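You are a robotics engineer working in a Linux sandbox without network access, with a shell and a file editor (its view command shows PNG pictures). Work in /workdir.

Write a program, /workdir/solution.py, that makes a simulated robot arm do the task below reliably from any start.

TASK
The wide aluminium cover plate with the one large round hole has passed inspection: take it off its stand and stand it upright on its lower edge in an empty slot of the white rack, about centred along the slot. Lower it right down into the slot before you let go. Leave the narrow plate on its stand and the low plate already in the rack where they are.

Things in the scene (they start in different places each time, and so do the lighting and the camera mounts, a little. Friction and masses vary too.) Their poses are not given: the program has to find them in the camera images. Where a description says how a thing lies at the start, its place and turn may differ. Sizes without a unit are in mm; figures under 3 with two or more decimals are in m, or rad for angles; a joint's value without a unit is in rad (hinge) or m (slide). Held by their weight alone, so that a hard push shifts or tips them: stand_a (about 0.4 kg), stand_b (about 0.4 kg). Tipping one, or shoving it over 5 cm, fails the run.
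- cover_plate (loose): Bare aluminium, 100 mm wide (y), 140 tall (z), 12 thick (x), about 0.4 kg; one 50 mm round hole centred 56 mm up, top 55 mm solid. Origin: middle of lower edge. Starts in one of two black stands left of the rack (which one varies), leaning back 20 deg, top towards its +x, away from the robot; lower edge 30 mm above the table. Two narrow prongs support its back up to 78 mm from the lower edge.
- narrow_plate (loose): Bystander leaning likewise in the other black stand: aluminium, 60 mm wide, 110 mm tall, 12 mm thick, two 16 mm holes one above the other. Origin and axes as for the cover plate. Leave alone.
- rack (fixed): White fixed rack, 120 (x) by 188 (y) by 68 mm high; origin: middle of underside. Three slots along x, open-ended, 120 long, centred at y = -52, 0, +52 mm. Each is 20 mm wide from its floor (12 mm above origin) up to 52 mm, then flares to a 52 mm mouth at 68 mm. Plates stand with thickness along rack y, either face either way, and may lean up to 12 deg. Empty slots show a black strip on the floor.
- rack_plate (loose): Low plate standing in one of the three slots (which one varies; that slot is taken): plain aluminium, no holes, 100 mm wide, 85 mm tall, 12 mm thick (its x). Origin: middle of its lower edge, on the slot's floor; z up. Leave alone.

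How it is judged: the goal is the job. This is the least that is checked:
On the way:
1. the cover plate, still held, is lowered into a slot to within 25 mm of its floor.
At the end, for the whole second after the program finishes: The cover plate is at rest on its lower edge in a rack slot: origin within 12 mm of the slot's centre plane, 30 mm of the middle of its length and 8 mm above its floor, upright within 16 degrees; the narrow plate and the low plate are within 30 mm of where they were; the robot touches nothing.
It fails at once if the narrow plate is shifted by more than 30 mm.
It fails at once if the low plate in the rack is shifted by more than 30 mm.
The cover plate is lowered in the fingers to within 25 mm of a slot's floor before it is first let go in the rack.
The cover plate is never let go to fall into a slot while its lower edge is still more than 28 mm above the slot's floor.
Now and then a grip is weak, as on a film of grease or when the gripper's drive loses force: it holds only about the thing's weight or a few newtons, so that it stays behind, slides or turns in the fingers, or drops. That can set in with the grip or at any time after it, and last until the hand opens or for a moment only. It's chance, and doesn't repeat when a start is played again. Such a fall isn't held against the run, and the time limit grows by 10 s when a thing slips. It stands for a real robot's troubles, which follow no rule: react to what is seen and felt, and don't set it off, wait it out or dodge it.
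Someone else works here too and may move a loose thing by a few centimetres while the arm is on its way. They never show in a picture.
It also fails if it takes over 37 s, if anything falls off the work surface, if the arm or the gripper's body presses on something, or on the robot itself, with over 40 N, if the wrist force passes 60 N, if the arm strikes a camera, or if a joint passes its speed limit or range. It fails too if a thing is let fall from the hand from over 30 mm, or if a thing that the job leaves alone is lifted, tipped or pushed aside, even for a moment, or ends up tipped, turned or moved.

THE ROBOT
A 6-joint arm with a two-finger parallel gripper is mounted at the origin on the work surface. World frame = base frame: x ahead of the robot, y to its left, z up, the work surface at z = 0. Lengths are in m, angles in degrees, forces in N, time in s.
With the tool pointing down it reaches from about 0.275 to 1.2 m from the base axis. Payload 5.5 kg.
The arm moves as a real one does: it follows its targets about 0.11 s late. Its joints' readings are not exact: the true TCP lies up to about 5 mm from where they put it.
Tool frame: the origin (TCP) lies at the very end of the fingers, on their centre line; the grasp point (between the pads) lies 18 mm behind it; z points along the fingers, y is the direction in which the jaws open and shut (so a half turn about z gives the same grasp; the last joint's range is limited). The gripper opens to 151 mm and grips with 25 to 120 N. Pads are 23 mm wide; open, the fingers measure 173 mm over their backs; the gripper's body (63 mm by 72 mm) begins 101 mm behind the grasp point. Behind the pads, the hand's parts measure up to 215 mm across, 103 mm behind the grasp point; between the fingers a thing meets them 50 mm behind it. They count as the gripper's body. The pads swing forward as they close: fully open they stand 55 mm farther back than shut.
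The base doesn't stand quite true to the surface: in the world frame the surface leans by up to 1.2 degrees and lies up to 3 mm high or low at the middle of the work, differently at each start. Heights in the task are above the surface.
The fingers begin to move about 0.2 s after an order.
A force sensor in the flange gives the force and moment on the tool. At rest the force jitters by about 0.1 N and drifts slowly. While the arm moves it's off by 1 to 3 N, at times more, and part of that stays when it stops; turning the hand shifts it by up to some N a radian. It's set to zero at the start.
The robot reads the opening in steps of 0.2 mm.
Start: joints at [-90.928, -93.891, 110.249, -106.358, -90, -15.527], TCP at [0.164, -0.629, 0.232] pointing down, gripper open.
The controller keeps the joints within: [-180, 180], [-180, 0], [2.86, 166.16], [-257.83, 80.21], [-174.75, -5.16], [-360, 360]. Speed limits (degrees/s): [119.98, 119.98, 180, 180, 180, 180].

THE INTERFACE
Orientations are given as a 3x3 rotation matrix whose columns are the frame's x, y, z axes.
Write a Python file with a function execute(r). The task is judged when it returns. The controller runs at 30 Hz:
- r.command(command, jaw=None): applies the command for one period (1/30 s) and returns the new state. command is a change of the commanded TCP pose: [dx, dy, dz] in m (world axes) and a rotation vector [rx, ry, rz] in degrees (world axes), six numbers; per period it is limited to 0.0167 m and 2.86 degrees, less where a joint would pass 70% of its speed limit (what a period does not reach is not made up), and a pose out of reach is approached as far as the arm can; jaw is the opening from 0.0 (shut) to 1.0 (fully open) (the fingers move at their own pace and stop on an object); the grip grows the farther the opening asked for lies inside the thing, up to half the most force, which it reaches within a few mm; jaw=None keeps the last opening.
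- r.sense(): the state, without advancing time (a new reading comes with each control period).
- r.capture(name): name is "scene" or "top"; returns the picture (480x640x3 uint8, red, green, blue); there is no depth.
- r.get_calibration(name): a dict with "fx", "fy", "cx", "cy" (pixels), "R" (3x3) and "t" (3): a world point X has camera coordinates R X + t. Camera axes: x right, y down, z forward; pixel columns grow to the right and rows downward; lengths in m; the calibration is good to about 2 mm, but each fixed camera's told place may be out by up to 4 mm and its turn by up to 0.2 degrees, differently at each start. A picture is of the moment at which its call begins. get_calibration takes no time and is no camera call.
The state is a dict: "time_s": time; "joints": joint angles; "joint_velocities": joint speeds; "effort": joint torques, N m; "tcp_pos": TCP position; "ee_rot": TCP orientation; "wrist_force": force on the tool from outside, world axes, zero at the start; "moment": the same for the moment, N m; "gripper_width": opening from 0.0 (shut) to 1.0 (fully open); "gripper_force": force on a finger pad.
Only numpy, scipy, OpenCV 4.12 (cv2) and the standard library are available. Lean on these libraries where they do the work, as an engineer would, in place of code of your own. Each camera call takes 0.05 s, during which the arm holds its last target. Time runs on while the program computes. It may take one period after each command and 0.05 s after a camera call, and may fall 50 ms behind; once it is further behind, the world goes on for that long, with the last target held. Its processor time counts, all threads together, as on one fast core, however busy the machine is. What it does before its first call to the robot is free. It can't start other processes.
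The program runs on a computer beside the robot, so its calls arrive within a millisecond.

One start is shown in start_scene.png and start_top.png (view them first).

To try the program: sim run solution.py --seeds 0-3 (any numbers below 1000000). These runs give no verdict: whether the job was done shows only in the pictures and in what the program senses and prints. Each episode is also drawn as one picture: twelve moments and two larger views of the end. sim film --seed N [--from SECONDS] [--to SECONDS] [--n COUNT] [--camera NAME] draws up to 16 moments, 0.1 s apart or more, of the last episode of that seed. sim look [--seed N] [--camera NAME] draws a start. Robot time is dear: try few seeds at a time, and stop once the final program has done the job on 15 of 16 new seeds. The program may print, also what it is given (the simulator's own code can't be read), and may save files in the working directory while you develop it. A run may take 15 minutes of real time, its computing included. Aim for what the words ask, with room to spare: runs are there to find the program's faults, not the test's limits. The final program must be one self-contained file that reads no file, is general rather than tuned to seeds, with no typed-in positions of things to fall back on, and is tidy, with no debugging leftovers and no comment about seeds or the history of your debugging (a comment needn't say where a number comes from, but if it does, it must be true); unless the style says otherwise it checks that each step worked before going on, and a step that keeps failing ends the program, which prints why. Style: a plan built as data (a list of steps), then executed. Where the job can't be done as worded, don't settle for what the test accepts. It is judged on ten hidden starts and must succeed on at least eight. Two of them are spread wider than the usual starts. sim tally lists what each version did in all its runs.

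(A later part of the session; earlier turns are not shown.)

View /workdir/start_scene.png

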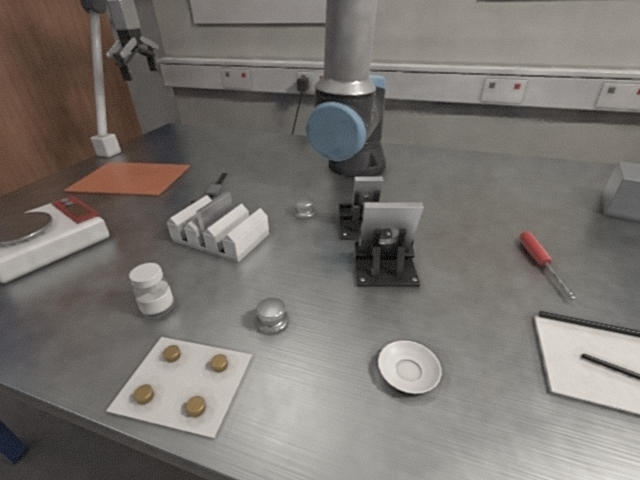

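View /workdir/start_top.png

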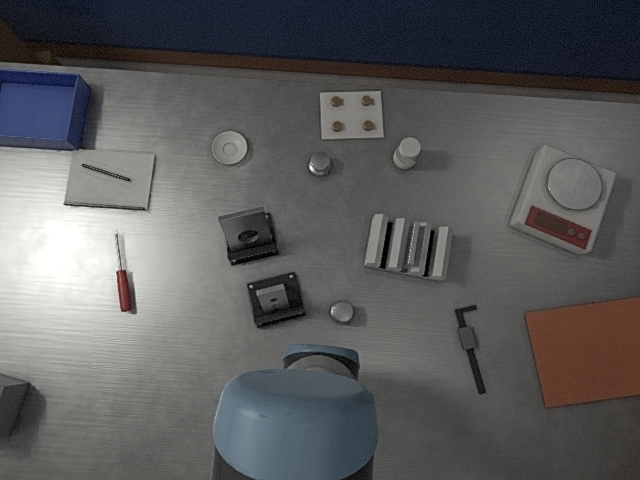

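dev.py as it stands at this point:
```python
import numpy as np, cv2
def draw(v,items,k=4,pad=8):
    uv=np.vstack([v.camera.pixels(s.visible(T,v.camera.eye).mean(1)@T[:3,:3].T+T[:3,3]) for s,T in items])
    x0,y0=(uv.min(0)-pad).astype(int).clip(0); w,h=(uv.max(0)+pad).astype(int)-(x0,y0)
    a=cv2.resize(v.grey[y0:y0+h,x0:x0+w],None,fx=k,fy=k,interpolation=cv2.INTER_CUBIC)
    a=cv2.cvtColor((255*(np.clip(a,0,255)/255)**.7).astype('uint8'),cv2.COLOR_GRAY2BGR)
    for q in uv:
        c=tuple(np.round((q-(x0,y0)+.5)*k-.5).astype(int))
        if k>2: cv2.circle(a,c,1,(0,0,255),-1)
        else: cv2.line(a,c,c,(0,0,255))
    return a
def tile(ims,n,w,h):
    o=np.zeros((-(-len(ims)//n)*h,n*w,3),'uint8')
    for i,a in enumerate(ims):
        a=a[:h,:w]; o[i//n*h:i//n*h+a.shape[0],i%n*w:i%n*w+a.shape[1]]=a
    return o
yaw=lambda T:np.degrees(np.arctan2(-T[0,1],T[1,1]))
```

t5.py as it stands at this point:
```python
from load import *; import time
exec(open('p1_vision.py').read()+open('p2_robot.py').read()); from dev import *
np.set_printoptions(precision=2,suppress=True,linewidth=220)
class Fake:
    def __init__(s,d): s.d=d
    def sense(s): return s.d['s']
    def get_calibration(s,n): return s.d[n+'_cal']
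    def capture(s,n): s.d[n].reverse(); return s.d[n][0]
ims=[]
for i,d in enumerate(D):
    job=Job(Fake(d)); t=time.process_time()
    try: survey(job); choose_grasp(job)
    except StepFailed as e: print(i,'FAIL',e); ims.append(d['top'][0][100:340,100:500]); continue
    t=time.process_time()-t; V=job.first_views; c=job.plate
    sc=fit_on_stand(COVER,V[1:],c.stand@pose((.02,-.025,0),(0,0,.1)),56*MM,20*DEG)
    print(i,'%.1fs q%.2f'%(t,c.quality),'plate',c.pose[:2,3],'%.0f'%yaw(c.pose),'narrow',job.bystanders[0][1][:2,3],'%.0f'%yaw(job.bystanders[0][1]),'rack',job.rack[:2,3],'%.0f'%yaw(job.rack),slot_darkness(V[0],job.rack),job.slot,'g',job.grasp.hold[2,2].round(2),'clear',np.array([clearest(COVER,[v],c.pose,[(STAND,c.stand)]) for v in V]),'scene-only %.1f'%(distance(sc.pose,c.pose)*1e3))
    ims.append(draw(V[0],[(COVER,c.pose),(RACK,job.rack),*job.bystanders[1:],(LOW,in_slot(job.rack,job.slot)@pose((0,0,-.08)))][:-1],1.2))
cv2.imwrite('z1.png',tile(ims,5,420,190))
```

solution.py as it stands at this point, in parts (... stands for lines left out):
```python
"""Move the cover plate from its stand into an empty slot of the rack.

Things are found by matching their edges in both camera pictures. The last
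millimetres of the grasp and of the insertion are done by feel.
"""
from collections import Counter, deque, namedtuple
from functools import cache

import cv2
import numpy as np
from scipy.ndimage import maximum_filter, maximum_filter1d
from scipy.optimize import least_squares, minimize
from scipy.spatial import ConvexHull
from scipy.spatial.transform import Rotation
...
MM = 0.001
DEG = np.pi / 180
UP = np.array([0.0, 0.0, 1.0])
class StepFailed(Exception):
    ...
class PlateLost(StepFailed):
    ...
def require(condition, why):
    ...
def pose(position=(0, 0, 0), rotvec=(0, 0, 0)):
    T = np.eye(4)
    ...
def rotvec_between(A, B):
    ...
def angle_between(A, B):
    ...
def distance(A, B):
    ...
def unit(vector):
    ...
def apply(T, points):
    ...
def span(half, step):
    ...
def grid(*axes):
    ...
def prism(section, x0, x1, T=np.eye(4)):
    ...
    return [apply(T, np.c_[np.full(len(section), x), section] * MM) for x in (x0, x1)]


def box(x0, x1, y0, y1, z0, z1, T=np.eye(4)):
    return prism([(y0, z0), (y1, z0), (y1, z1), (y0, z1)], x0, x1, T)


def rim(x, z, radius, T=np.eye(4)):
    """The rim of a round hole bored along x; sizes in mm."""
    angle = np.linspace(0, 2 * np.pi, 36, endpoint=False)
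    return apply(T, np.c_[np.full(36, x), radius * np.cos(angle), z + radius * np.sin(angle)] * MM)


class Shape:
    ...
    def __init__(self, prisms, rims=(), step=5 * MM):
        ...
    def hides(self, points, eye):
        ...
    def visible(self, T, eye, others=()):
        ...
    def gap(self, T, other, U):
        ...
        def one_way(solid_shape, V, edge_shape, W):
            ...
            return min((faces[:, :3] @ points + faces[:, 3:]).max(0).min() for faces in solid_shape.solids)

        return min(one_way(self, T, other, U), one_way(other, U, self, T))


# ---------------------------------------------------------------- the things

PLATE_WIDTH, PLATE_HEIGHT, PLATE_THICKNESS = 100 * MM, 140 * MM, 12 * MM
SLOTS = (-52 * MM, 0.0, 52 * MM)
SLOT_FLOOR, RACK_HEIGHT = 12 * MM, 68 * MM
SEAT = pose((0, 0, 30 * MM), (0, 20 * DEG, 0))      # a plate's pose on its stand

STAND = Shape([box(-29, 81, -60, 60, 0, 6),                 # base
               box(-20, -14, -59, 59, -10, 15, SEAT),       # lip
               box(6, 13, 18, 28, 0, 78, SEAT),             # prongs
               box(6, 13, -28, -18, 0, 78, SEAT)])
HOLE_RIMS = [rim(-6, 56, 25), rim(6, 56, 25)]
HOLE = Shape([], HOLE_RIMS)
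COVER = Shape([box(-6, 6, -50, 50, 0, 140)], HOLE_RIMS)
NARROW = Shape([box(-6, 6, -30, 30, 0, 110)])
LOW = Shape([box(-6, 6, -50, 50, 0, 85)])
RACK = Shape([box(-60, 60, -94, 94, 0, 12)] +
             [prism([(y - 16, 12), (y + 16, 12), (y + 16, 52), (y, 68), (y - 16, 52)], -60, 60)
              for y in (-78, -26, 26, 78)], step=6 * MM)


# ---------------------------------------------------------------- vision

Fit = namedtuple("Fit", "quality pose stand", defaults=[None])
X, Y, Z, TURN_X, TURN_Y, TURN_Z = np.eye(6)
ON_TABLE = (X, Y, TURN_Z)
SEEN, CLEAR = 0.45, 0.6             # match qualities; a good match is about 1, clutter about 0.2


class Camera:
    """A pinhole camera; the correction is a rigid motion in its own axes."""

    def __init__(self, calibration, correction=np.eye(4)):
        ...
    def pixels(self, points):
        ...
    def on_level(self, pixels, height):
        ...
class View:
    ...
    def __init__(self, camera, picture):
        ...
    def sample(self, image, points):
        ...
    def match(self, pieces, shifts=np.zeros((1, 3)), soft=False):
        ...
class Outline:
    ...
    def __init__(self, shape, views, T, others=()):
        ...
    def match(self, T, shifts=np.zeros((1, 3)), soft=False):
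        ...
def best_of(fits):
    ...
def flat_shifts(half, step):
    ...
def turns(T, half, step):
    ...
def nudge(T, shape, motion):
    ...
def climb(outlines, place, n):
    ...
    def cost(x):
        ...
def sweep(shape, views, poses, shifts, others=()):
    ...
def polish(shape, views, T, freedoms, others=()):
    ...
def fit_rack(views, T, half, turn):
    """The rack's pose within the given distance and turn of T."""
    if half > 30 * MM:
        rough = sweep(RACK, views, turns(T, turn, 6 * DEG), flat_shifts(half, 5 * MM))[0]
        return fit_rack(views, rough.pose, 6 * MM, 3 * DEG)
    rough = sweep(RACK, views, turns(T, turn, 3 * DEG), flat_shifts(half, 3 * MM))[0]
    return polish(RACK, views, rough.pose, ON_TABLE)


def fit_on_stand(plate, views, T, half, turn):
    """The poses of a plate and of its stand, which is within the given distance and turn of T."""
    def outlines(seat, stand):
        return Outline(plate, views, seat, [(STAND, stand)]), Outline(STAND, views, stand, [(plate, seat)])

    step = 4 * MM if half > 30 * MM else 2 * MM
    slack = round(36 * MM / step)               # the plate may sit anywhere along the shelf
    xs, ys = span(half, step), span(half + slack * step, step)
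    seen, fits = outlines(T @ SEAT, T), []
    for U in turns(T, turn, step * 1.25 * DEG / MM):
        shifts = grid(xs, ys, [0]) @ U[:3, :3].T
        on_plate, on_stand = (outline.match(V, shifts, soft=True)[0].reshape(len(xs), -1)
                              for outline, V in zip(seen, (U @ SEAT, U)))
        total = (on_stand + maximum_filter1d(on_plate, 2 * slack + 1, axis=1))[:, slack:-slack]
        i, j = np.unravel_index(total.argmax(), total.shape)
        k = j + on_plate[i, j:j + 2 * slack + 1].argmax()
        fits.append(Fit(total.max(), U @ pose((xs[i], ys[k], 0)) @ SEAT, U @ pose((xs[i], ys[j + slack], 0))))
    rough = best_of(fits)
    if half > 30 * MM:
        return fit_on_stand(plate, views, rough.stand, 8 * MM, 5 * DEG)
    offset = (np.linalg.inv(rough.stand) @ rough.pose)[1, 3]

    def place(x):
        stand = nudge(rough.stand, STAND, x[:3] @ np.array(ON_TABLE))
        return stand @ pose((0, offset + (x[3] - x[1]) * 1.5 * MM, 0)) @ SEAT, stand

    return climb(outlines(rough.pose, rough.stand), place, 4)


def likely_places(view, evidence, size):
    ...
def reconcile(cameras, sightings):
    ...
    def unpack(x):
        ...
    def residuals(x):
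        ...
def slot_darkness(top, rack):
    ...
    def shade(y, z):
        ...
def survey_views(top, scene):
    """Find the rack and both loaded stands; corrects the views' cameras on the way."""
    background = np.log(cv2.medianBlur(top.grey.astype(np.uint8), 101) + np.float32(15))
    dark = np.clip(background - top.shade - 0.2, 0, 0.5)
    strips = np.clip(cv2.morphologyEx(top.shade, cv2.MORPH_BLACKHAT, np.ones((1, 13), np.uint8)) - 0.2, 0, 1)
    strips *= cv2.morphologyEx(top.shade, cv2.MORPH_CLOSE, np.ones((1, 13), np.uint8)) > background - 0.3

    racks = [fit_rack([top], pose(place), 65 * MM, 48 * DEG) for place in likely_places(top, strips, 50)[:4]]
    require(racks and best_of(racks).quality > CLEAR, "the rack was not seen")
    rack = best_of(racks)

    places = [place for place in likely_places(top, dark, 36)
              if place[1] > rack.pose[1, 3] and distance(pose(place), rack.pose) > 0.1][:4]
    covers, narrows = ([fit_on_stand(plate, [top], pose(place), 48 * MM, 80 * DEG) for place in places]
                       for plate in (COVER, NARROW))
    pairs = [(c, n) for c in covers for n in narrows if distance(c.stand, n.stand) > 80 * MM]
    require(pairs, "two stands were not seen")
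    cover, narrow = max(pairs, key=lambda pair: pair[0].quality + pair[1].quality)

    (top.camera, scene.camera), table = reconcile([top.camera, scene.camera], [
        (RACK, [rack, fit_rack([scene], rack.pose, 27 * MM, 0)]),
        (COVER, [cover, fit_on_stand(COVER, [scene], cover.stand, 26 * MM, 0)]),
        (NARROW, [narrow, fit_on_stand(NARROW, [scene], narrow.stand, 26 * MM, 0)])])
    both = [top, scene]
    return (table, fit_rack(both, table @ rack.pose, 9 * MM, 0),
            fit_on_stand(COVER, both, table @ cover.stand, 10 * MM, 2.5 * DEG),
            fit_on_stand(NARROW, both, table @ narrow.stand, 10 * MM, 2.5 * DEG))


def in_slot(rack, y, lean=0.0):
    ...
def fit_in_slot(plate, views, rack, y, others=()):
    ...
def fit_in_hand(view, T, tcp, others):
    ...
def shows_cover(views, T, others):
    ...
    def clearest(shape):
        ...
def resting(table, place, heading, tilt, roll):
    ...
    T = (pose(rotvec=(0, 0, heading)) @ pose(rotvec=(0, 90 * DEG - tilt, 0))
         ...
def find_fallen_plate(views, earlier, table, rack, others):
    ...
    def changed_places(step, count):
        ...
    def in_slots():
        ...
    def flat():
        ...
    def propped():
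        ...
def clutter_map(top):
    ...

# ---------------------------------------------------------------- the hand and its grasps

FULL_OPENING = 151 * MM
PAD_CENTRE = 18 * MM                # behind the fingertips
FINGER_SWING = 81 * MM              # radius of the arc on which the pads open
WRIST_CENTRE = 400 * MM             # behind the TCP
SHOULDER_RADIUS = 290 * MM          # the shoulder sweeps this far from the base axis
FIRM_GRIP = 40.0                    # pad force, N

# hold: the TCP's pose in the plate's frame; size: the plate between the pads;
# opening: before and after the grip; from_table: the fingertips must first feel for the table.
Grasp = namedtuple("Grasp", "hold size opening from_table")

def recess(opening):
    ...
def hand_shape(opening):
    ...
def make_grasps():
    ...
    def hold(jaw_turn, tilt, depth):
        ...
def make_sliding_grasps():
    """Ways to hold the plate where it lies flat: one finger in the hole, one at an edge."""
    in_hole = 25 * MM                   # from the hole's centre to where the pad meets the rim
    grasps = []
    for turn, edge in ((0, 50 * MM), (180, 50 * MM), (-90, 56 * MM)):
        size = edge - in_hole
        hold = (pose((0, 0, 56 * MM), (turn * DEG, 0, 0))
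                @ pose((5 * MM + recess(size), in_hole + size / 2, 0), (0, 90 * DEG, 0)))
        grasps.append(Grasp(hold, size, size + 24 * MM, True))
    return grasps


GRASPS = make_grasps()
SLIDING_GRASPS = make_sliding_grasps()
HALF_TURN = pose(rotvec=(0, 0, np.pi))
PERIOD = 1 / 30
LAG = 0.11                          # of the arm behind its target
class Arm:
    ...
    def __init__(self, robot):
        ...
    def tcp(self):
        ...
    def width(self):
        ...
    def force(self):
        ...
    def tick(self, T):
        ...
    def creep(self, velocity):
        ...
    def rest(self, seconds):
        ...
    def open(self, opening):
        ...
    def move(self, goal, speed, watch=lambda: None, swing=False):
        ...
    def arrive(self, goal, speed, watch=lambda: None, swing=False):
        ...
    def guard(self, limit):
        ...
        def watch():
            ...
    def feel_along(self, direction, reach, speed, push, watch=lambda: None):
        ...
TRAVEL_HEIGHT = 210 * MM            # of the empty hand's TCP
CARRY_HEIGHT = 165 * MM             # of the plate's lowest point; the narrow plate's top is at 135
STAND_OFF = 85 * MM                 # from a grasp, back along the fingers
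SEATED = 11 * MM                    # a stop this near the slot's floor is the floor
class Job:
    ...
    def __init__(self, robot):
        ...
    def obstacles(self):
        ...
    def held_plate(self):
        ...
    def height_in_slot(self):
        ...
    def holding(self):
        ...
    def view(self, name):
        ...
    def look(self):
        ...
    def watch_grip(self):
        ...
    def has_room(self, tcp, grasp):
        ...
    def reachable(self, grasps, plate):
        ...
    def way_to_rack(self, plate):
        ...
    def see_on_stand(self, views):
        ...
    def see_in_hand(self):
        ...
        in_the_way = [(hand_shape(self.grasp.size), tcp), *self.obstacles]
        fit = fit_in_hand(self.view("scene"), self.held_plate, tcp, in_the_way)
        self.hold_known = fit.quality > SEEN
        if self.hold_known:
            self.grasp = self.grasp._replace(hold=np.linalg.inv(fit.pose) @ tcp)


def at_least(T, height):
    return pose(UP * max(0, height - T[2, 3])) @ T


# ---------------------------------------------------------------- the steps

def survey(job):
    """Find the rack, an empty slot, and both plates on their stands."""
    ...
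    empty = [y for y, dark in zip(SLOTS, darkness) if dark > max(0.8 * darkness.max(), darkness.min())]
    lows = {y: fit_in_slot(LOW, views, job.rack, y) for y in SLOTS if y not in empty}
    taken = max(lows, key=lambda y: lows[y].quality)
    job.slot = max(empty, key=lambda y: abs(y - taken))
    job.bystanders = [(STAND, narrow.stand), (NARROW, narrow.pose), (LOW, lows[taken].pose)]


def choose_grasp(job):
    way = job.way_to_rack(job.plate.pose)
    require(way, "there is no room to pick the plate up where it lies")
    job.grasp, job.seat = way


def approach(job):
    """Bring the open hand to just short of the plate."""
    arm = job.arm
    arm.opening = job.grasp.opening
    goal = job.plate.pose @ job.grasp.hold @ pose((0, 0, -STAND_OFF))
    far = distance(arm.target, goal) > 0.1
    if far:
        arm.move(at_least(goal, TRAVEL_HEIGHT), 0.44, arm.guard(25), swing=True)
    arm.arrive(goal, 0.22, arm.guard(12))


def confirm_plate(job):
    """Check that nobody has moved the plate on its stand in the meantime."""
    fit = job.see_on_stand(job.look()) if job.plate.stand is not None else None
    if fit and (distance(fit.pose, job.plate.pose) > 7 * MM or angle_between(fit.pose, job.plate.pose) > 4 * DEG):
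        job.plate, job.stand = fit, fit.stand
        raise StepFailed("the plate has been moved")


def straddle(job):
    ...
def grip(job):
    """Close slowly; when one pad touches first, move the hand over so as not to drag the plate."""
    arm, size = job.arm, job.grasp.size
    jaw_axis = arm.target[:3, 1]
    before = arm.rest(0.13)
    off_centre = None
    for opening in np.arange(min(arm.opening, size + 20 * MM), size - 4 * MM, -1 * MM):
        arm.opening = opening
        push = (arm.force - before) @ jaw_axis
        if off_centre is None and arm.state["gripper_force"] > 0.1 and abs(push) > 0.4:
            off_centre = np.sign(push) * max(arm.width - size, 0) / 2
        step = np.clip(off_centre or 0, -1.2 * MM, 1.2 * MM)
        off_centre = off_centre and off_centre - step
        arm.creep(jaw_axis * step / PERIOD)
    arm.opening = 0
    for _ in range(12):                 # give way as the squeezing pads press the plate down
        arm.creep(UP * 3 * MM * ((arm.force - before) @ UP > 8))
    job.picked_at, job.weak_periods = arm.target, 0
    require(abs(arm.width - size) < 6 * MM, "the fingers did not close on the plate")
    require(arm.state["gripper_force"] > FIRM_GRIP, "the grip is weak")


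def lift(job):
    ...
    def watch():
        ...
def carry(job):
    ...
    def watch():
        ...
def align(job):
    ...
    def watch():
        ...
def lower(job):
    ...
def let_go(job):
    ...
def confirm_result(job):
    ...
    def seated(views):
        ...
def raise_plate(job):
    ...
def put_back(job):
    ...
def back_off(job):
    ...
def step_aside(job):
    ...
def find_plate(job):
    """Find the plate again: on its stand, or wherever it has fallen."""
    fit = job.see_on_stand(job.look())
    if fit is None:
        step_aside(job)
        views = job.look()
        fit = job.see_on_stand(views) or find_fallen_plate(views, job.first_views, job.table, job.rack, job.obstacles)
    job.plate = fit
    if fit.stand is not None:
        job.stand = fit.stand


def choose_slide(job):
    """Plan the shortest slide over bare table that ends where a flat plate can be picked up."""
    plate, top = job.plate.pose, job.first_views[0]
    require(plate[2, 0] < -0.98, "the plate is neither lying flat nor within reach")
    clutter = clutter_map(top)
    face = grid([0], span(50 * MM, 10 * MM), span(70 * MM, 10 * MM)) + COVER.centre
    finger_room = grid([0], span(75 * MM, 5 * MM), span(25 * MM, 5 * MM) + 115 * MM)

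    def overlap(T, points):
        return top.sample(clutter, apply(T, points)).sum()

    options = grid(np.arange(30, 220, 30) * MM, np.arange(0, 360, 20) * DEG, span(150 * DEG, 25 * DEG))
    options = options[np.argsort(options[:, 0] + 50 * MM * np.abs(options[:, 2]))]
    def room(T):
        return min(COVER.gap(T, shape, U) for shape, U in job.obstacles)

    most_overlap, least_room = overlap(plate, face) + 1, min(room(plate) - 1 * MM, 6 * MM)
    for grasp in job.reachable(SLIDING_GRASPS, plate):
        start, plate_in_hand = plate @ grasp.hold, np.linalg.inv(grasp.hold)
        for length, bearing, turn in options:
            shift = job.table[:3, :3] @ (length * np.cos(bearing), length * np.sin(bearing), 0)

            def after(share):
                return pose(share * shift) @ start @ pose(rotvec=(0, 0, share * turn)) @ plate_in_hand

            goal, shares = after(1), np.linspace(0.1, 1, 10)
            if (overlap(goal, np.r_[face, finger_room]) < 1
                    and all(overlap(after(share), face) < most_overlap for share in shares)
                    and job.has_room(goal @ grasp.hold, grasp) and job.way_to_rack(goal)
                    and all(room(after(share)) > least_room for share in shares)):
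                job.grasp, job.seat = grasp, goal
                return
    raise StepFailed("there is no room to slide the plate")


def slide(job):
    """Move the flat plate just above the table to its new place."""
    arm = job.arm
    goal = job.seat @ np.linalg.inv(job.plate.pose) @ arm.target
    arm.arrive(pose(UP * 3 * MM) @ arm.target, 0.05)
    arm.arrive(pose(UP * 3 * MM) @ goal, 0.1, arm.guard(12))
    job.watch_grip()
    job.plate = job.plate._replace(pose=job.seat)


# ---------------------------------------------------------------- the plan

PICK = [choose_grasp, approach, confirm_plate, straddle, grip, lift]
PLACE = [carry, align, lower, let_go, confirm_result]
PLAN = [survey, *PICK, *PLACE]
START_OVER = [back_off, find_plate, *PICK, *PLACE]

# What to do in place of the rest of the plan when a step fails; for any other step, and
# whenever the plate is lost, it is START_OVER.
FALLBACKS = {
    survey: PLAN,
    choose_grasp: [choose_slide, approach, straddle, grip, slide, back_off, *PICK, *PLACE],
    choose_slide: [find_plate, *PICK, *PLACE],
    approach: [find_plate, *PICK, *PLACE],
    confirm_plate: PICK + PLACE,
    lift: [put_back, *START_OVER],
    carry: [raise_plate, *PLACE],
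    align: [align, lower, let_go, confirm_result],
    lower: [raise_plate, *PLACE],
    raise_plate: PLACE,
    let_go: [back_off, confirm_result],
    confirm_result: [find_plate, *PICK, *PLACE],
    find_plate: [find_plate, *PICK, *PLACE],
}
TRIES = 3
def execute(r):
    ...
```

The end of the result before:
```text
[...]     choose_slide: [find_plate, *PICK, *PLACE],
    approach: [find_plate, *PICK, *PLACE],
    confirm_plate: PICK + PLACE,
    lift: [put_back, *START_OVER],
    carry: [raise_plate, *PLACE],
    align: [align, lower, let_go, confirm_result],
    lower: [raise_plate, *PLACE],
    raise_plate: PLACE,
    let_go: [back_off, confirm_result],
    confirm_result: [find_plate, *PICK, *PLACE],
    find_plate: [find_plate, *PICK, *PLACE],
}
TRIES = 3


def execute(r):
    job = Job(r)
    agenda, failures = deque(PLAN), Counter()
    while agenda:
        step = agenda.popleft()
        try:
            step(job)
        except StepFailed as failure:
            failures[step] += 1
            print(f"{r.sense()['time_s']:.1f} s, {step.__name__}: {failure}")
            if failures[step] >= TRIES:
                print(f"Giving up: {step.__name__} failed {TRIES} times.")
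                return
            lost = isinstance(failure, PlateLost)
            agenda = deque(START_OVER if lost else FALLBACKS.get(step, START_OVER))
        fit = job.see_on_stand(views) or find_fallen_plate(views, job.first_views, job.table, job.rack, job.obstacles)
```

```bash
cd /workdir; python - <<'E'
import re
s=open('solution.py').read()
def rep(a,b):
    global s
    assert s.count(a)==1,(s.count(a),a); s=s.replace(a,b)
def between(a,b,new):
    global s
    i=s.index(a); j=s.index(b,i); s=s[:i]+new+s[j:]
rep('''millimetres of the grasp and of the insertion are done by feel.
''','''millimetres of the grasp and of the insertion are done by feel. The plan, and
what to do when one of its steps fails, is at the end of the file.
Poses are 4x4 matrices; lengths are in m and angles in rad unless said otherwise.
''')
s=re.sub(r'\bSEAT\b','LEANING',s)
rep("(0, 20 * DEG, 0))      # a plate's","(0, 20 * DEG, 0))   # a plate's")
rep("15, LEANING),       # lip","15, LEANING),    # lip"); rep("78, LEANING),             # prongs","78, LEANING),          # prongs")
rep("PLATE_WIDTH, PLATE_HEIGHT, PLATE_THICKNESS = 100 * MM, 140 * MM, 12 * MM","PLATE_WIDTH, PLATE_THICKNESS = 100 * MM, 12 * MM")
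rep("def rim(x, z, radius, T=np.eye(4)):","def rim(x, z, radius):")
rep("return apply(T, np.c_[np.full(36, x), radius * np.cos(angle), z + radius * np.sin(angle)] * MM)","return np.c_[np.full(36, x), radius * np.cos(angle), z + radius * np.sin(angle)] * MM")
rep("a good match is about 1, clutter about 0.2","a good match is about 1")
rep('Fit = namedtuple(','# stand: the stand\'s pose, for a plate that leans on one.\nFit = namedtuple(')
rep("# the shoulder sweeps this far from the base axis","# nearer the base axis the hand could meet the robot's shoulder")
rep('''    def outlines(seat, stand):
        return Outline(plate, views, seat, [(STAND, stand)]), Outline(STAND, views, stand, [(plate, seat)])

    step = 4 * MM if half > 30 * MM else 2 * MM
''','''    def outlines(leaning, stand):
        return Outline(plate, views, leaning, [(STAND, stand)]), Outline(STAND, views, stand, [(plate, leaning)])

    coarse = half > 30 * MM
    step, turn_step = (4 * MM, 5 * DEG) if coarse else (2 * MM, 2.5 * DEG)
''')
rep("step * 1.25 * DEG / MM","turn_step")
rep('''    if half > 30 * MM:
        return fit_on_stand(''','''    if coarse:
        return fit_on_stand(''')
rep('''    """Find the rack and both loaded stands; corrects the views' cameras on the way."""''','''    """The table's frame and the Fits of the rack and the two plates on stands; corrects the cameras."""''')
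between("    in_hole = 25","        grasps.append(Grasp(hold, size, size","""    radius = 25 * MM
    grasps = []
    for turn, to_edge in ((0, 50 * MM), (180, 50 * MM), (-90, 56 * MM)):
        size = to_edge - radius
        hold = (pose((0, 0, 56 * MM), (turn * DEG, 0, 0))
                @ pose((5 * MM + recess(size), radius + size / 2, 0), (0, 90 * DEG, 0)))
""")
between("    off_centre = None\n","    arm.opening = 0\n    for","""    touched, to_go = False, 0.0
    for opening in np.arange(size + 20 * MM, size - 4 * MM, -1 * MM):
        arm.opening = opening
        push = (arm.force - before) @ jaw_axis
        if not touched and arm.state["gripper_force"] > 0.1 and abs(push) > 0.4:
            touched, to_go = True, np.sign(push) * max(arm.width - size, 0) / 2
        step = np.clip(to_go, -1.2 * MM, 1.2 * MM)
        to_go -= step
        arm.creep(jaw_axis * step / PERIOD)
""")
rep("""    far = distance(arm.target, goal) > 0.1
    if far:""","    if distance(arm.target, goal) > 0.1:")
rep('def choose_grasp(job):\n','def choose_grasp(job):\n    """Decide how to hold the plate and which way round it will stand."""\n')
rep("""    if fit and (distance(fit.pose, job.plate.pose) > 7 * MM or angle_between(fit.pose, job.plate.pose) > 4 * DEG):
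""","""    if fit is None:                     # out of sight from here; the grip will tell
        return
    if distance(fit.pose, job.plate.pose) > 7 * MM or angle_between(fit.pose, job.plate.pose) > 4 * DEG:
""")
rep("""        fit = job.see_on_stand(views) or find_fallen_plate(views, job.first_views, job.table, job.rack, job.obstacles)""","""        fit = (job.see_on_stand(views)
               or find_fallen_plate(views, job.first_views, job.table, job.rack, job.obstacles))""")
opt='''    options = grid(np.arange(30, 220, 30) * MM, np.arange(0, 360, 20) * DEG, span(150 * DEG, 25 * DEG))
    options = options[np.argsort(options[:, 0] + 50 * MM * np.abs(options[:, 2]))]
'''
rep(opt,''); rep("    most_overlap, least_room",opt+"    most_overlap, least_room")
rep("PLACE = [carry, align, lower, let_go, confirm_result]","INSERT = [align, lower, let_go, confirm_result]\nPLACE = [carry, *INSERT]")
rep("    align: [align, lower, let_go, confirm_result],","    align: INSERT,")
rep("START_OVER = [back_off, find_plate, *PICK, *PLACE]","LOOK_AGAIN = [find_plate, *PICK, *PLACE]\nSTART_OVER = [back_off, *LOOK_AGAIN]")
s=s.replace(": [find_plate, *PICK, *PLACE],",": LOOK_AGAIN,").replace("confirm_plate: PICK + PLACE","confirm_plate: [*PICK, *PLACE]")
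rep("def at_least(T, height):\n",'def at_least(T, height):\n    """The pose raised, if need be, to the given height."""\n')
open('solution.py','w').write(s)
E
sed -n 352,705p solution.py; python -m pyflakes solution.py 2>&1 | head
```

```text

def survey_views(top, scene):
    """The table's frame and the Fits of the rack and the two plates on stands; corrects the cameras."""
    background = np.log(cv2.medianBlur(top.grey.astype(np.uint8), 101) + np.float32(15))
    dark = np.clip(background - top.shade - 0.2, 0, 0.5)
    strips = np.clip(cv2.morphologyEx(top.shade, cv2.MORPH_BLACKHAT, np.ones((1, 13), np.uint8)) - 0.2, 0, 1)
    strips *= cv2.morphologyEx(top.shade, cv2.MORPH_CLOSE, np.ones((1, 13), np.uint8)) > background - 0.3

    racks = [fit_rack([top], pose(place), 65 * MM, 48 * DEG) for place in likely_places(top, strips, 50)[:4]]
    require(racks and best_of(racks).quality > CLEAR, "the rack was not seen")
    rack = best_of(racks)

    places = [place for place in likely_places(top, dark, 36)
              if place[1] > rack.pose[1, 3] and distance(pose(place), rack.pose) > 0.1][:4]
    covers, narrows = ([fit_on_stand(plate, [top], pose(place), 48 * MM, 80 * DEG) for place in places]
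                       for plate in (COVER, NARROW))
    pairs = [(c, n) for c in covers for n in narrows if distance(c.stand, n.stand) > 80 * MM]
    require(pairs, "two stands were not seen")
    cover, narrow = max(pairs, key=lambda pair: pair[0].quality + pair[1].quality)

    (top.camera, scene.camera), table = reconcile([top.camera, scene.camera], [
        (RACK, [rack, fit_rack([scene], rack.pose, 27 * MM, 0)]),
        (COVER, [cover, fit_on_stand(COVER, [scene], cover.stand, 26 * MM, 0)]),
        (NARROW, [narrow, fit_on_stand(NARROW, [scene], narrow.stand, 26 * MM, 0)])])
    both = [top, scene]
    return (table, fit_rack(both, table @ rack.pose, 9 * MM, 0),
            fit_on_stand(COVER, both, table @ cover.stand, 10 * MM, 2.5 * DEG),
            fit_on_stand(NARROW, both, table @ narrow.stand, 10 * MM, 2.5 * DEG))


def in_slot(rack, y, lean=0.0):
    """The pose of a plate standing in the middle of the slot at y."""
    return rack @ pose((0, y, SLOT_FLOOR), (0, 0, 90 * DEG)) @ pose(rotvec=(0, lean, 0))


def fit_in_slot(plate, views, rack, y, others=()):
    """The pose of a plate standing in a slot, at any lean and anywhere along it."""
    others = [(RACK, rack), *others]
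    shifts = grid(span(45 * MM, 3 * MM), span(4 * MM, 2 * MM), [0]) @ rack[:3, :3].T
    rough = sweep(plate, views, [in_slot(rack, y, lean) for lean in span(12 * DEG, 3 * DEG)], shifts, others)[0]
    return polish(plate, views, rough.pose, (Y, Z, TURN_Y), others)


def fit_in_hand(view, T, tcp, others):
    """The pose of the held plate, expected at T; it may have slid down or turned in the fingers."""
    # One picture can't tell depth, so the plate is only moved across the line of sight.
    across = unit(np.cross(T[:3, 3] - view.camera.eye, UP))
    shifts = grid(span(21 * MM, 3 * MM), np.arange(-51, 13, 3) * MM) @ np.array([across, UP])
    pads = tcp @ pose((0, 0, -PAD_CENTRE))
    poses = [pads @ pose(rotvec=(0, angle, 0)) @ np.linalg.inv(pads) @ T for angle in span(32 * DEG, 4 * DEG)]
    freedoms = [np.r_[across @ T[:3, :3], 0, 0, 0], np.r_[UP @ T[:3, :3], 0, 0, 0],
                np.r_[0, 0, 0, tcp[:3, 1] @ T[:3, :3]]]
    return best_of(polish(COVER, [view], fit.pose, freedoms, others)
                   for fit in sweep(COVER, [view], poses, shifts, others)[:2])


def shows_cover(views, T, others):
    """Whether the cover plate's outline and its hole are both seen; the arm may hide one view."""
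    def clearest(shape):
        matches = [Outline(shape, [view], T, [(COVER, T), *others]).match(T) for view in views]
        return max(found[0] / expected for found, expected in matches)

    return clearest(COVER) > CLEAR and clearest(HOLE) > SEEN


def resting(table, place, heading, tilt, roll):
    """The cover plate's pose over a place, with an edge on the table and tilted up from flat."""
    T = (pose(rotvec=(0, 0, heading)) @ pose(rotvec=(0, 90 * DEG - tilt, 0))
         @ pose(rotvec=(roll, 0, 0)) @ pose(-COVER.centre))
    return table @ pose(place - UP * apply(T, COVER.corners)[:, 2].min()) @ T


def find_fallen_plate(views, earlier, table, rack, others):
    """Search for the cover plate in a slot, flat on the table, or propped up on an edge."""
    for view, before in zip(views, earlier):                        # only new edges count
        view.edges, view.soft_edges = view.edges - before.edges, view.soft_edges - before.soft_edges
    top = views[0]
    change = cv2.GaussianBlur(np.float32(np.linalg.norm(top.soft_edges, axis=2) > 0.3), (0, 0), 12)

    def changed_places(step, count):
        places = grid(np.arange(0.2, 0.9, step), span(0.6, step), [20 * MM])
        level = np.concatenate([top.sample(change, part) for part in np.array_split(places, 4)])
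        places = places[np.argsort(-level)[:count]] * (1, 1, 0)
        return places.mean(0), places - places.mean(0)

    def in_slots():
        for y in SLOTS:
            yield fit_in_slot(COVER, views, rack, y, others)

    def flat():
        middle, shifts = changed_places(4 * MM, 4000)
        poses = [resting(table, middle, heading * DEG, 0, 0) for heading in range(0, 360, 8)]
        for rough in sweep(COVER, [top], poses, shifts)[:3]:
            fit = polish(COVER, views, rough.pose, (Y, Z, TURN_X), others)
            yield fit
            tipped = polish(COVER, views, fit.pose, np.eye(6), others)
            if tipped.quality > fit.quality + 0.15:
                yield tipped

    def propped():
        middle, shifts = changed_places(7 * MM, 600)
        poses = [resting(table, middle, heading * DEG, tilt * DEG, roll * DEG) for heading in range(0, 360, 15)
                 for tilt in (15, 35, 55, 72, 88) for roll in (0, 90, 180, 270)]
        for rough in sweep(COVER, views, poses, shifts)[:10]:
            near = [nudge(rough.pose, COVER, np.r_[0, 0, 0, turn]) for turn in grid(*[(-5, 0, 5)] * 3)]
            closer = sweep(COVER, views, near, grid(*[span(9 * MM, 3 * MM)] * 3))[0]
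            yield polish(COVER, views, closer.pose, np.eye(6), others)

    for search in (in_slots, flat, propped):
        fits = [fit for fit in search() if fit.quality > CLEAR and shows_cover(views, fit.pose, others)]
        if fits:
            return best_of(fits)
    raise StepFailed("the plate was not found")


def clutter_map(top):
    """1 where the top view shows anything but bare table."""
    smooth = cv2.GaussianBlur(top.shade, (0, 0), 1.5)
    steep = cv2.morphologyEx(smooth, cv2.MORPH_GRADIENT, np.ones((3, 3), np.uint8)) > 0.1
    return cv2.morphologyEx(steep.astype(np.float32), cv2.MORPH_CLOSE, np.ones((13, 13), np.uint8))


# ---------------------------------------------------------------- the hand and its grasps

FULL_OPENING = 151 * MM
PAD_CENTRE = 18 * MM                # behind the fingertips
FINGER_SWING = 81 * MM              # radius of the arc on which the pads open
WRIST_CENTRE = 400 * MM             # behind the TCP
SHOULDER_RADIUS = 290 * MM          # nearer the base axis the hand could meet the robot's shoulder
FIRM_GRIP = 40.0                    # pad force, N

# hold: the TCP's pose in the plate's frame; size: the plate between the pads;
# opening: before and after the grip; from_table: the fingertips must first feel for the table.
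Grasp = namedtuple("Grasp", "hold size opening from_table")


def recess(opening):
    """How far the fingertips stand behind the TCP."""
    return FINGER_SWING - np.sqrt(FINGER_SWING ** 2 - (opening / 2) ** 2)


@cache
def hand_shape(opening):
    half, tip = opening / 2 / MM, -recess(opening) / MM
    parts = [box(-32, 32, -36, 36, -260, -119), box(-55, 55, -55, 55, -460, -260)]
    for side in (1, -1):
        link = [(half, tip - 45), (half + 20, tip - 45), (45 + 0.82 * half, -121), (10, -121)]
        parts += [box(-11.5, 11.5, side * half, side * (half + 11), tip - 45, tip),
                  prism(np.multiply(link, (side, 1)), -17, 17)]
    return Shape(parts, step=10 * MM)


def make_grasps():
    """Ways to hold the plate near its top, best first: by its faces, then by its side edges."""
    def hold(jaw_turn, tilt, depth):
        pointing_down = pose((0, 0, 110 * MM), (0, 0, jaw_turn)) @ pose(rotvec=(np.pi, 0, 0))
        return pointing_down @ pose(rotvec=(0, tilt * DEG, 0)) @ pose((0, 0, depth))

    grasps = [Grasp(hold(90 * DEG, tilt, PAD_CENTRE), PLATE_THICKNESS, 42 * MM, False)
              for tilt in (0, 25, -25, 45, -45)]
    grasps += [Grasp(hold(0, tilt, recess(PLATE_WIDTH) + PAD_CENTRE), PLATE_WIDTH, 120 * MM, False)
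               for tilt in (0, 25, -25, 45, -45, 60, -60)]
    for tilt in (50, -50, 60, -60, 40, -40, 68, -68):
        # Only so deep that the pads' corners stop short of the plate's far face.
        depth = (5 - 11.5 * np.cos(tilt * DEG)) / abs(np.sin(tilt * DEG)) * MM
        grasps.append(Grasp(hold(0, tilt, recess(PLATE_WIDTH) + depth), PLATE_WIDTH, 120 * MM, True))
    return grasps


def make_sliding_grasps():
    """Ways to hold the plate where it lies flat: one finger in the hole, one at an edge."""
    radius = 25 * MM
    grasps = []
    for turn, to_edge in ((0, 50 * MM), (180, 50 * MM), (-90, 56 * MM)):
        size = to_edge - radius
        hold = (pose((0, 0, 56 * MM), (turn * DEG, 0, 0))
                @ pose((5 * MM + recess(size), radius + size / 2, 0), (0, 90 * DEG, 0)))
        grasps.append(Grasp(hold, size, size + 24 * MM, True))
    return grasps


GRASPS = make_grasps()
SLIDING_GRASPS = make_sliding_grasps()
HALF_TURN = pose(rotvec=(0, 0, np.pi))


# ---------------------------------------------------------------- the arm

PERIOD = 1 / 30
LAG = 0.11                          # of the arm behind its target


class Arm:
    """Keeps track of the commanded pose and moves it smoothly."""

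    def __init__(self, robot):
        self.robot = robot
        self.state = robot.sense()
        self.target = self.tcp
        self.opening = FULL_OPENING

    @property
    def tcp(self):
        T = pose(self.state["tcp_pos"])
        T[:3, :3] = self.state["ee_rot"]
        return T

    @property
    def width(self):
        return self.state["gripper_width"] * FULL_OPENING

    @property
    def force(self):
        return self.state["wrist_force"]

    def tick(self, T):
        change = np.r_[T[:3, 3] - self.target[:3, 3], rotvec_between(self.target, T) / DEG]
        self.state = self.robot.command(change, self.opening / FULL_OPENING)
        self.target = T

    def creep(self, velocity):
        self.tick(pose(velocity * PERIOD) @ self.target)

    def rest(self, seconds):
        """Stand still; returns the mean wrist force."""
        forces = []
        for _ in range(round(seconds / PERIOD)):
            self.tick(self.target)
            forces.append(self.force)
        return np.mean(forces, 0)

    def open(self, opening):
        self.opening = opening
        for _ in range(45):
            self.tick(self.target)
            if abs(self.width - opening) < 2 * MM:
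                return
        raise StepFailed("the fingers did not open")

    def move(self, goal, speed, watch=lambda: None, swing=False):
        """Go to a pose in a straight line, or swinging round the base; watch runs every period."""
        start, share = self.target, np.linspace(0, 1, 60)
        path = np.linspace(start[:3, 3], goal[:3, 3], len(share))
        bearings = np.arctan2(path[:, 1], path[:, 0])
        if swing:
            radii = np.linspace(*np.hypot(*path[[0, -1], :2].T), len(share))
            bearings = np.linspace(bearings[0], bearings[-1], len(share))
            path[:, 0], path[:, 1] = radii * np.cos(bearings), radii * np.sin(bearings)
        turn = rotvec_between(start, goal)
        base_turn = bearings[-1] - bearings[0]
        cruise = max(np.linalg.norm(np.diff(path, axis=0), axis=1).sum() / speed,
                     np.linalg.norm(turn) / (75 * DEG), abs(base_turn) / (65 * DEG),
                     np.linalg.norm(turn - base_turn * UP) / (90 * DEG), PERIOD)
        ramp = np.clip(cruise, 0.15, 0.15 + speed)
        pace = np.convolve(np.ones(int(np.ceil(cruise / PERIOD))), np.hanning(round(ramp / PERIOD) + 2))
        for done in np.cumsum(pace) / pace.sum():
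            T = pose(rotvec=done * turn) @ start
            T[:3, 3] = [np.interp(done, share, axis) for axis in path.T]
            self.tick(T)
            watch()

    def arrive(self, goal, speed, watch=lambda: None, swing=False):
        """Move, come to rest, and make up for whatever the controller left out."""
        for _ in range(3):
            self.move(goal, speed, watch, swing)
            self.rest(0.17)
            if distance(self.tcp, goal) < 2 * MM and angle_between(self.tcp, goal) < 0.6 * DEG:
                return
            self.rest(0.2)
            self.target = self.tcp
        raise StepFailed("the arm could not reach its goal")

    def guard(self, limit):
        """A watch that fails when the wrist force has changed by more than the limit."""
        before = self.force

        def watch():
            require(np.linalg.norm(self.force - before) < limit, "the hand met something in its way")
        return watch

    def feel_along(self, direction, reach, speed, push, watch=lambda: None):
        """Creep until something pushes back with the given force; says whether it did."""
        before = self.rest(0.1)
        for _ in range(round(reach / speed / PERIOD)):
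            self.creep(direction * speed)
            watch()
            if (before - self.force) @ direction > push:
                self.tick(pose(-direction * speed * LAG) @ self.target)
                return True
        return False


# ---------------------------------------------------------------- the job

TRAVEL_HEIGHT = 210 * MM            # of the empty hand's TCP
CARRY_HEIGHT = 165 * MM             # of the plate's lowest point; the narrow plate's top is at 135
STAND_OFF = 85 * MM                 # from a grasp, back along the fingers
SEATED = 11 * MM                    # a stop this near the slot's floor is the floor


class Job:
    """The robot and what is known about the scene."""

    def __init__(self, robot):
        self.robot = robot
        self.arm = Arm(robot)
        self.lookout = self.arm.tcp         # at its start the arm hides nothing from the cameras
        self.cameras = {name: Camera(robot.get_calibration(name)) for name in ("top", "scene")}
        self.first_views = self.table = self.rack = self.stand = self.slot = None
        self.bystanders = []                # (shape, pose) of what is to be left alone
        self.plate = None                   # Fit of the cover plate where it lies
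        self.grasp = None
        self.seat = None                    # where the plate is to be put
        self.picked_at = None               # TCP pose
        self.weak_periods = 0               # for how long the grip has been weak
        self.hold_known = False             # no slip since the plate was last seen in the hand

    @property
    def obstacles(self):
        return [(RACK, self.rack), (STAND, self.stand), *self.bystanders]

    @property
    def held_plate(self):
        return self.arm.tcp @ np.linalg.inv(self.grasp.hold)

    @property
    def height_in_slot(self):
        return (np.linalg.inv(self.seat) @ self.held_plate)[2, 3]

    @property
    def holding(self):
        return self.arm.opening == 0 and self.arm.width > self.grasp.size - 6 * MM

    def view(self, name):
        pictures = [self.robot.capture(name) for _ in range(2)]
        return View(self.cameras[name], np.mean(pictures, 0, dtype=np.float32))

    def look(self):
        return [self.view(name) for name in self.cameras]

    def watch_grip(self):
        if not self.holding:
            raise PlateLost("the plate slipped out of the fingers")
        weak = self.arm.state["gripper_force"] < FIRM_GRIP
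        self.weak_periods = self.weak_periods + 1 if weak else 0
        self.hold_known &= not weak

    def has_room(self, tcp, grasp):
        """Whether the arm can take this pose with the open hand clear of everything."""
        wrist = apply(tcp, (0, 0, -WRIST_CENTRE))
        if tcp[2, 2] > -0.3 or not 0.3 < np.hypot(*wrist[:2]) < 1.05:
            return False
        if any(np.linalg.norm(wrist - camera.eye) < 0.2 for camera in self.cameras.values()):
            return False
```

```bash
cd /workdir; sim run solution.py --seeds 1000-1015 | sed 's/(forces smoothed.*limit)//' | grep -v -e printed: -e drawn; python - <<'E'
import glob,cv2,numpy as np
from dev import tile
ims=[]
for s in range(1000,1016):
    a=cv2.imread(sorted(glob.glob('pics/film_*_%d.png'%s))[-1]); b=cv2.resize(a[755:1005,680:1130],None,fx=1.1,fy=1.1,interpolation=cv2.INTER_CUBIC)
    b=(255*(b/255)**.75).astype('uint8'); cv2.putText(b,str(s),(5,20),0,.6,(0,255,255)); ims.append(b)
cv2.imwrite('z1.png',tile(ims,4,495,275))
E
```

View /workdir/z1.png

```text
seed 1000: ran (18.87 s, 1.44 s of it while the program computed)
  peaks : {'wrist_N': 15.81, 'joint_speed': 0.38}
    Done: the cover plate stands in its slot.
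seed 1001: ran (20.22 s, 1.48 s of it while the program computed)
  peaks : {'wrist_N': 8.63, 'joint_speed': 0.38}
    Done: the cover plate stands in its slot.
seed 1002: ran (18.8 s, 1.43 s of it while the program computed)
  peaks : {'wrist_N': 11.94, 'joint_speed': 0.38}
    Done: the cover plate stands in its slot.
seed 1003: ran (18.4 s, 1.57 s of it while the program computed)
  peaks : {'wrist_N': 9.85, 'joint_speed': 0.37}
    Done: the cover plate stands in its slot.
seed 1004: ran (19.24 s, 1.61 s of it while the program computed)
  peaks : {'wrist_N': 15.99, 'joint_speed': 0.52}
    Done: the cover plate stands in its slot.
seed 1005: ran (18.65 s, 1.55 s of it while the program computed)
  peaks : {'wrist_N': 11.17, 'joint_speed': 0.39}
    Done: the cover plate stands in its slot.
seed 1006: ran (19.78 s, 1.48 s of it while the program computed)
  peaks : {'wrist_N': 14.9, 'joint_speed': 0.34}
    Done: the cover plate stands in its slot.
seed 1007: ran (18.75 s, 1.52 s of it while the program computed)
  peaks : {'wrist_N': 15.87, 'joint_speed': 0.38}
    Done: the cover plate stands in its slot.
seed 1008: ran (19.33 s, 1.47 s of it while the program computed)
  peaks : {'wrist_N': 10.97, 'joint_speed': 0.35}
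    Done: the cover plate stands in its slot.
seed 1009: ran (18.26 s, 1.76 s of it while the program computed)
  peaks : {'wrist_N': 9.91, 'joint_speed': 0.4}
    Done: the cover plate stands in its slot.
seed 1010: ran (19.33 s, 1.57 s of it while the program computed)
  peaks : {'wrist_N': 8.77, 'joint_speed': 0.35}
    Done: the cover plate stands in its slot.
seed 1011: ran (19.03 s, 1.53 s of it while the program computed)
  peaks : {'wrist_N': 6.81, 'joint_speed': 0.36}
    Done: the cover plate stands in its slot.
seed 1012: ran (18.17 s, 1.54 s of it while the program computed)
  peaks : {'wrist_N': 11.31, 'joint_speed': 0.54}
    Done: the cover plate stands in its slot.
seed 1013: ran (18.02 s, 1.32 s of it while the program computed)
  peaks : {'wrist_N': 8.97, 'joint_speed': 0.37}
    Done: the cover plate stands in its slot.
seed 1014: ran (19.43 s, 1.43 s of it while the program computed)
  peaks : {'wrist_N': 13.98, 'joint_speed': 0.54}
    Done: the cover plate stands in its slot.
seed 1015: ran (20.61 s, 1.54 s of it while the program computed)
  peaks : {'wrist_N': 10.62, 'joint_speed': 0.38}
    Done: the cover plate stands in its slot.
16 run
```

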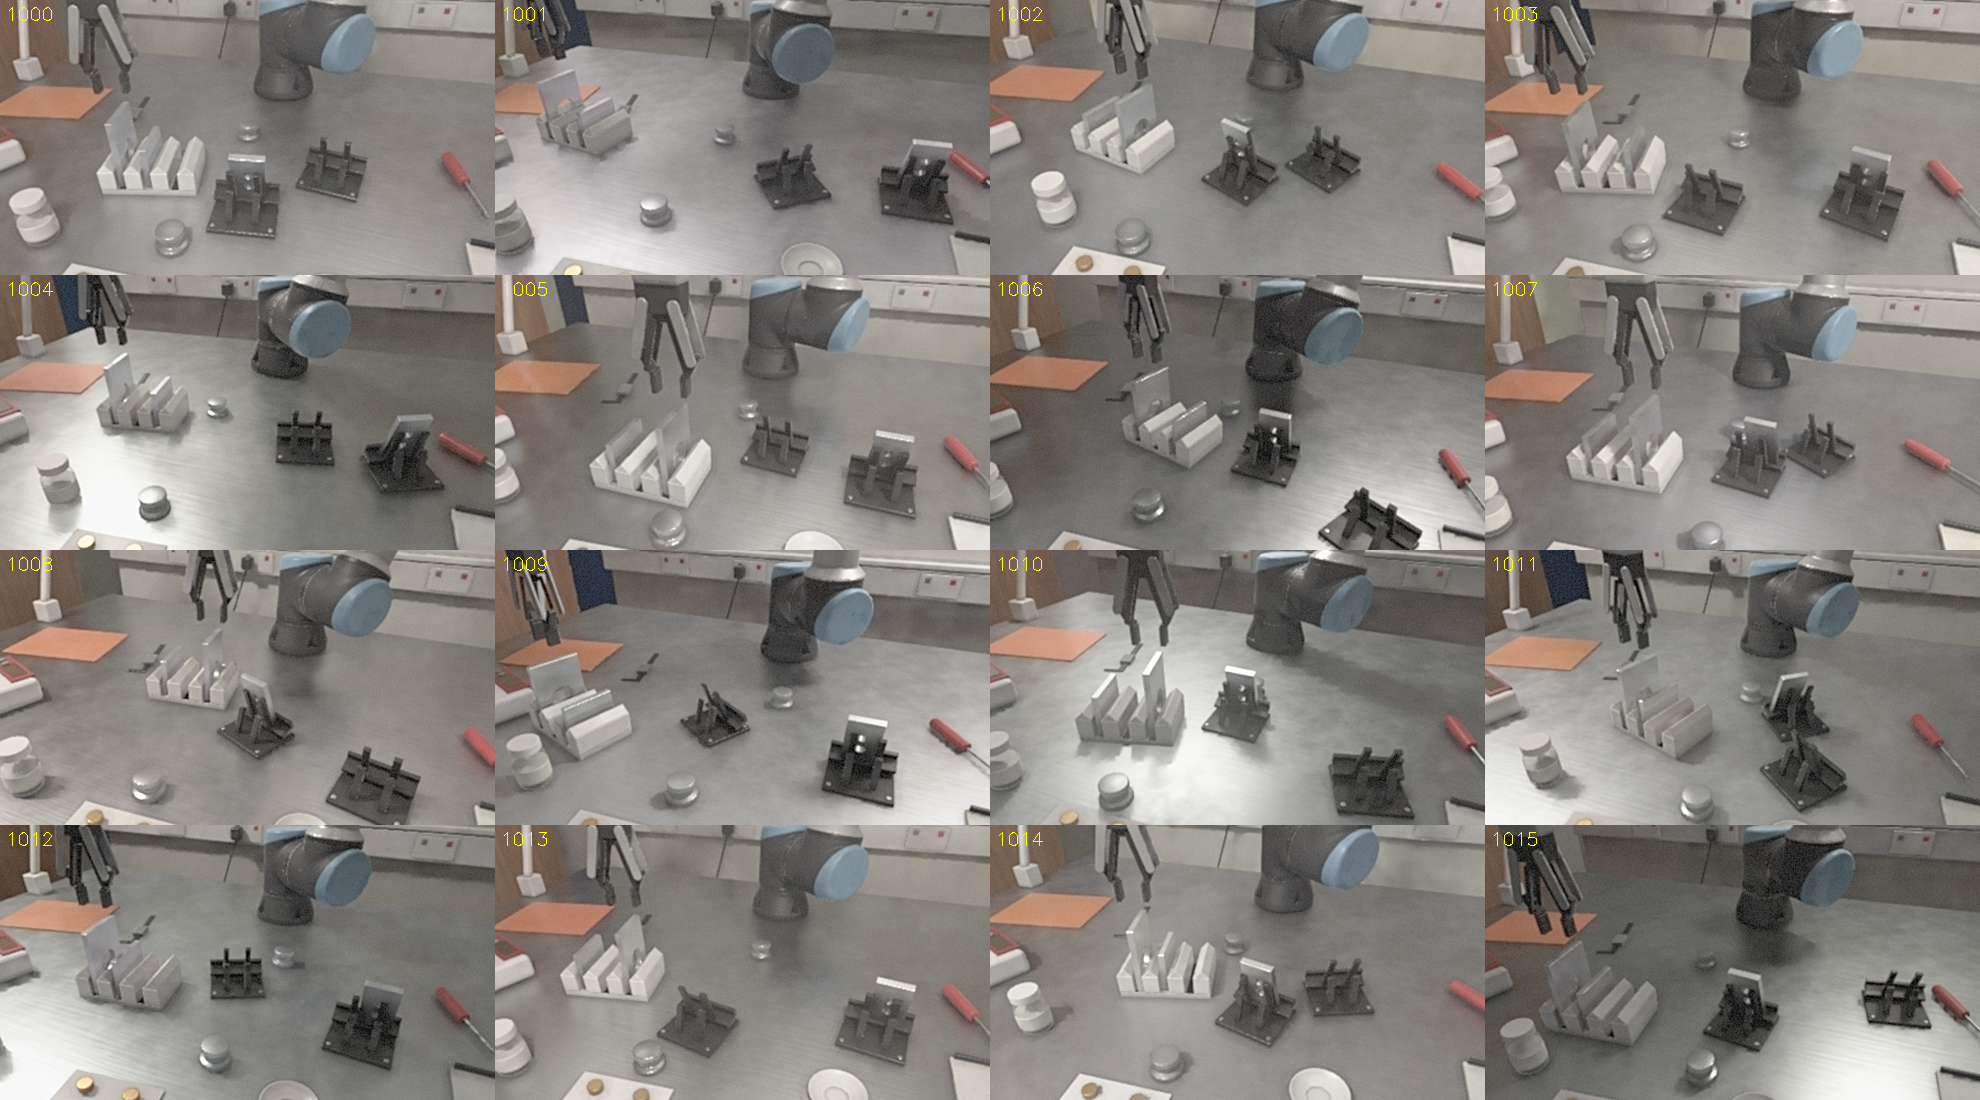

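```bash
cd /workdir; sed -i "s/exec(open('p1_vision.py').read()+open('p2_robot.py').read())/exec(open('solution.py').read())/" t4.py t5.py
OMP_NUM_THREADS=1 python t4.py drops | cut -c1-110
cat > t7.py <<'E'
import pickle,glob
exec(open('solution.py').read())
exec(open('t4.py').read().split('ims=[]')[0].split('linewidth=220)')[1])
n=Counter()
for f in sorted(glob.glob('logs/*'))+sorted(glob.glob('old/216*'))[:24]:
    L=pickle.load(open(f,'rb')); I=L['img']; r=Fake(L); job=Job(r); survey(job)
    for k in range(4,len(I)-3):
        if [x[1] for x in I[k:k+4]]==['top','top','scene','scene']:
            r.set(I[k:k+4]); gone=any(m=='carry' and tm<I[k][0]['time_s'] for tm,m in L['marks'])
            n['empty' if gone else 'loaded', job.see_on_stand(job.look()) is not None]+=1
print(n)
E
OMP_NUM_THREADS=1 python t7.py; grep -n -i -e seed -e debug -e 'open(' solution.py; wc -l solution.py; sim tally | tail -30 | cut -c1-200
```

```text
11569.pkl 1.1s q=1.47 [ 0.68 -0.11  0.01] [-0.24 -0.97  0.01]
    slide 0.025 [ 0.02  0.02 -0.  ] 0.0
    grasp 0.1 0.12 True [ 0.77 -0.   -0.64] [ 0.01 -0.    0.1 ] 0.07s
11572.pkl 1.0s q=0.90 [ 0.67 -0.19  0.01] [ 0.26 -0.97  0.01]
    grasp 0.1 0.12 True [ 0.77 -0.   -0.64] [ 0.01 -0.    0.1 ] 0.01s
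11570.pkl 0.9s q=1.04 [ 0.62 -0.14  0.01] [-1.    0.02  0.01]
    slide 0.025 [ 0.04 -0.08  0.  ] 25.0
    grasp 0.1 0.12 True [ 0.93 -0.   -0.37] [ 0.02 -0.    0.1 ] 0.09s
15264.pkl 0.1s q=0.88 [ 0.55 -0.24  0.01] [ 0.01 -0.19  0.98]
    grasp 0.012 0.042 False [ 0. -0. -1.] [ 0.   -0.    0.09] 0.01s
16446.pkl 0.7s q=1.47 [ 0.37 -0.3   0.01] [-1.    0.06  0.01]
    slide 0.025 [-0.1   0.15 -0.  ] 75.00000000000001
    grasp 0.1 0.12 True [ 0.77 -0.   -0.64] [ 0.01 -0.    0.1 ] 0.33s
16988.pkl 0.9s q=1.55 [ 0.47 -0.14  0.  ] [-1.   -0.09 -0.  ]
    slide 0.025 [-0.01 -0.01  0.  ] 24.999999999999993
    grasp 0.1 0.12 True [ 0.93 -0.   -0.37] [ 0.02 -0.    0.1 ] 0.16s
17530.pkl 4.2s q=1.17 [0.63 0.12 0.05] [0.24 0.97 0.01]
    grasp 0.012 0.042 False [ 0.    0.42 -0.91] [0.   0.01 0.09] 0.01s
22787.pkl 0.2s q=0.98 [ 0.43 -0.19  0.01] [0.03 0.15 0.99]
    grasp 0.012 0.042 False [ 0. -0. -1.] [ 0.   -0.    0.09] 0.01s
22879.pkl 0.9s q=1.60 [ 0.55 -0.08  0.01] [-0.97 -0.24  0.01]
    slide 0.025 [-0.02  0.08 -0.  ] 50.00000000000001
    grasp 0.1 0.12 True [ 0.93 -0.   -0.37] [ 0.02 -0.    0.1 ] 0.23s
Counter({('empty', False): 49, ('loaded', True): 46})
583:    def open(self, opening):
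903:    arm.open(job.grasp.opening)
943:    arm.open(job.grasp.opening)
1057 solution.py
versions 1-2: 12 runs
version 3, exp1.py: 1 runs, on seeds 0; peak wrist force 2 N, highest fall 0 mm, largest shift of a thing to be left alone 0 mm
version 4, try.py: 16 runs, on seeds 0-15; peak wrist force 34 N, highest fall 0 mm, largest shift of a thing to be left alone 3 mm
version 5, exp2.py: 1 runs, on seeds 1; peak wrist force 30 N, highest fall 0 mm, largest shift of a thing to be left alone 0 mm
version 6, try.py: 4 runs, on seeds 16-19; peak wrist force 16 N, highest fall 0 mm, largest shift of a thing to be left alone 0 mm
version 7, try.py: 10 runs, on seeds 20-29; peak wrist force 15 N, highest fall 125 mm, largest shift of a thing to be left alone 27 mm
version 8, try.py: 8 runs, on seeds 25-32; peak wrist force 62 N, highest fall 128 mm, largest shift of a thing to be left alone 38 mm
version 9, try.py: 8 runs, on seeds 26-33; peak wrist force 56 N, highest fall 132 mm, largest shift of a thing to be left alone 77 mm
version 10, grab.py: 48 runs, on seeds 100-147; peak wrist force 0 N, highest fall 0 mm, largest shift of a thing to be left alone 0 mm
version 11, try.py: 4 runs, on seeds 40-43; peak wrist force 16 N, highest fall 0 mm, largest shift of a thing to be left alone 0 mm
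version 12, try.py: 2 runs, on seeds 41-42; peak wrist force 13 N, highest fall 0 mm, largest shift of a thing to be left alone 0 mm
version 13, try.py: 8 runs, on seeds 44-51; peak wrist force 15 N, highest fall 34 mm, largest shift of a thing to be left alone 13 mm
version 14, solution.py as it stands: 16 runs, on seeds 1000-1015; peak wrist force 16 N, highest fall 0 mm, largest shift of a thing to be left alone 1 mm
```

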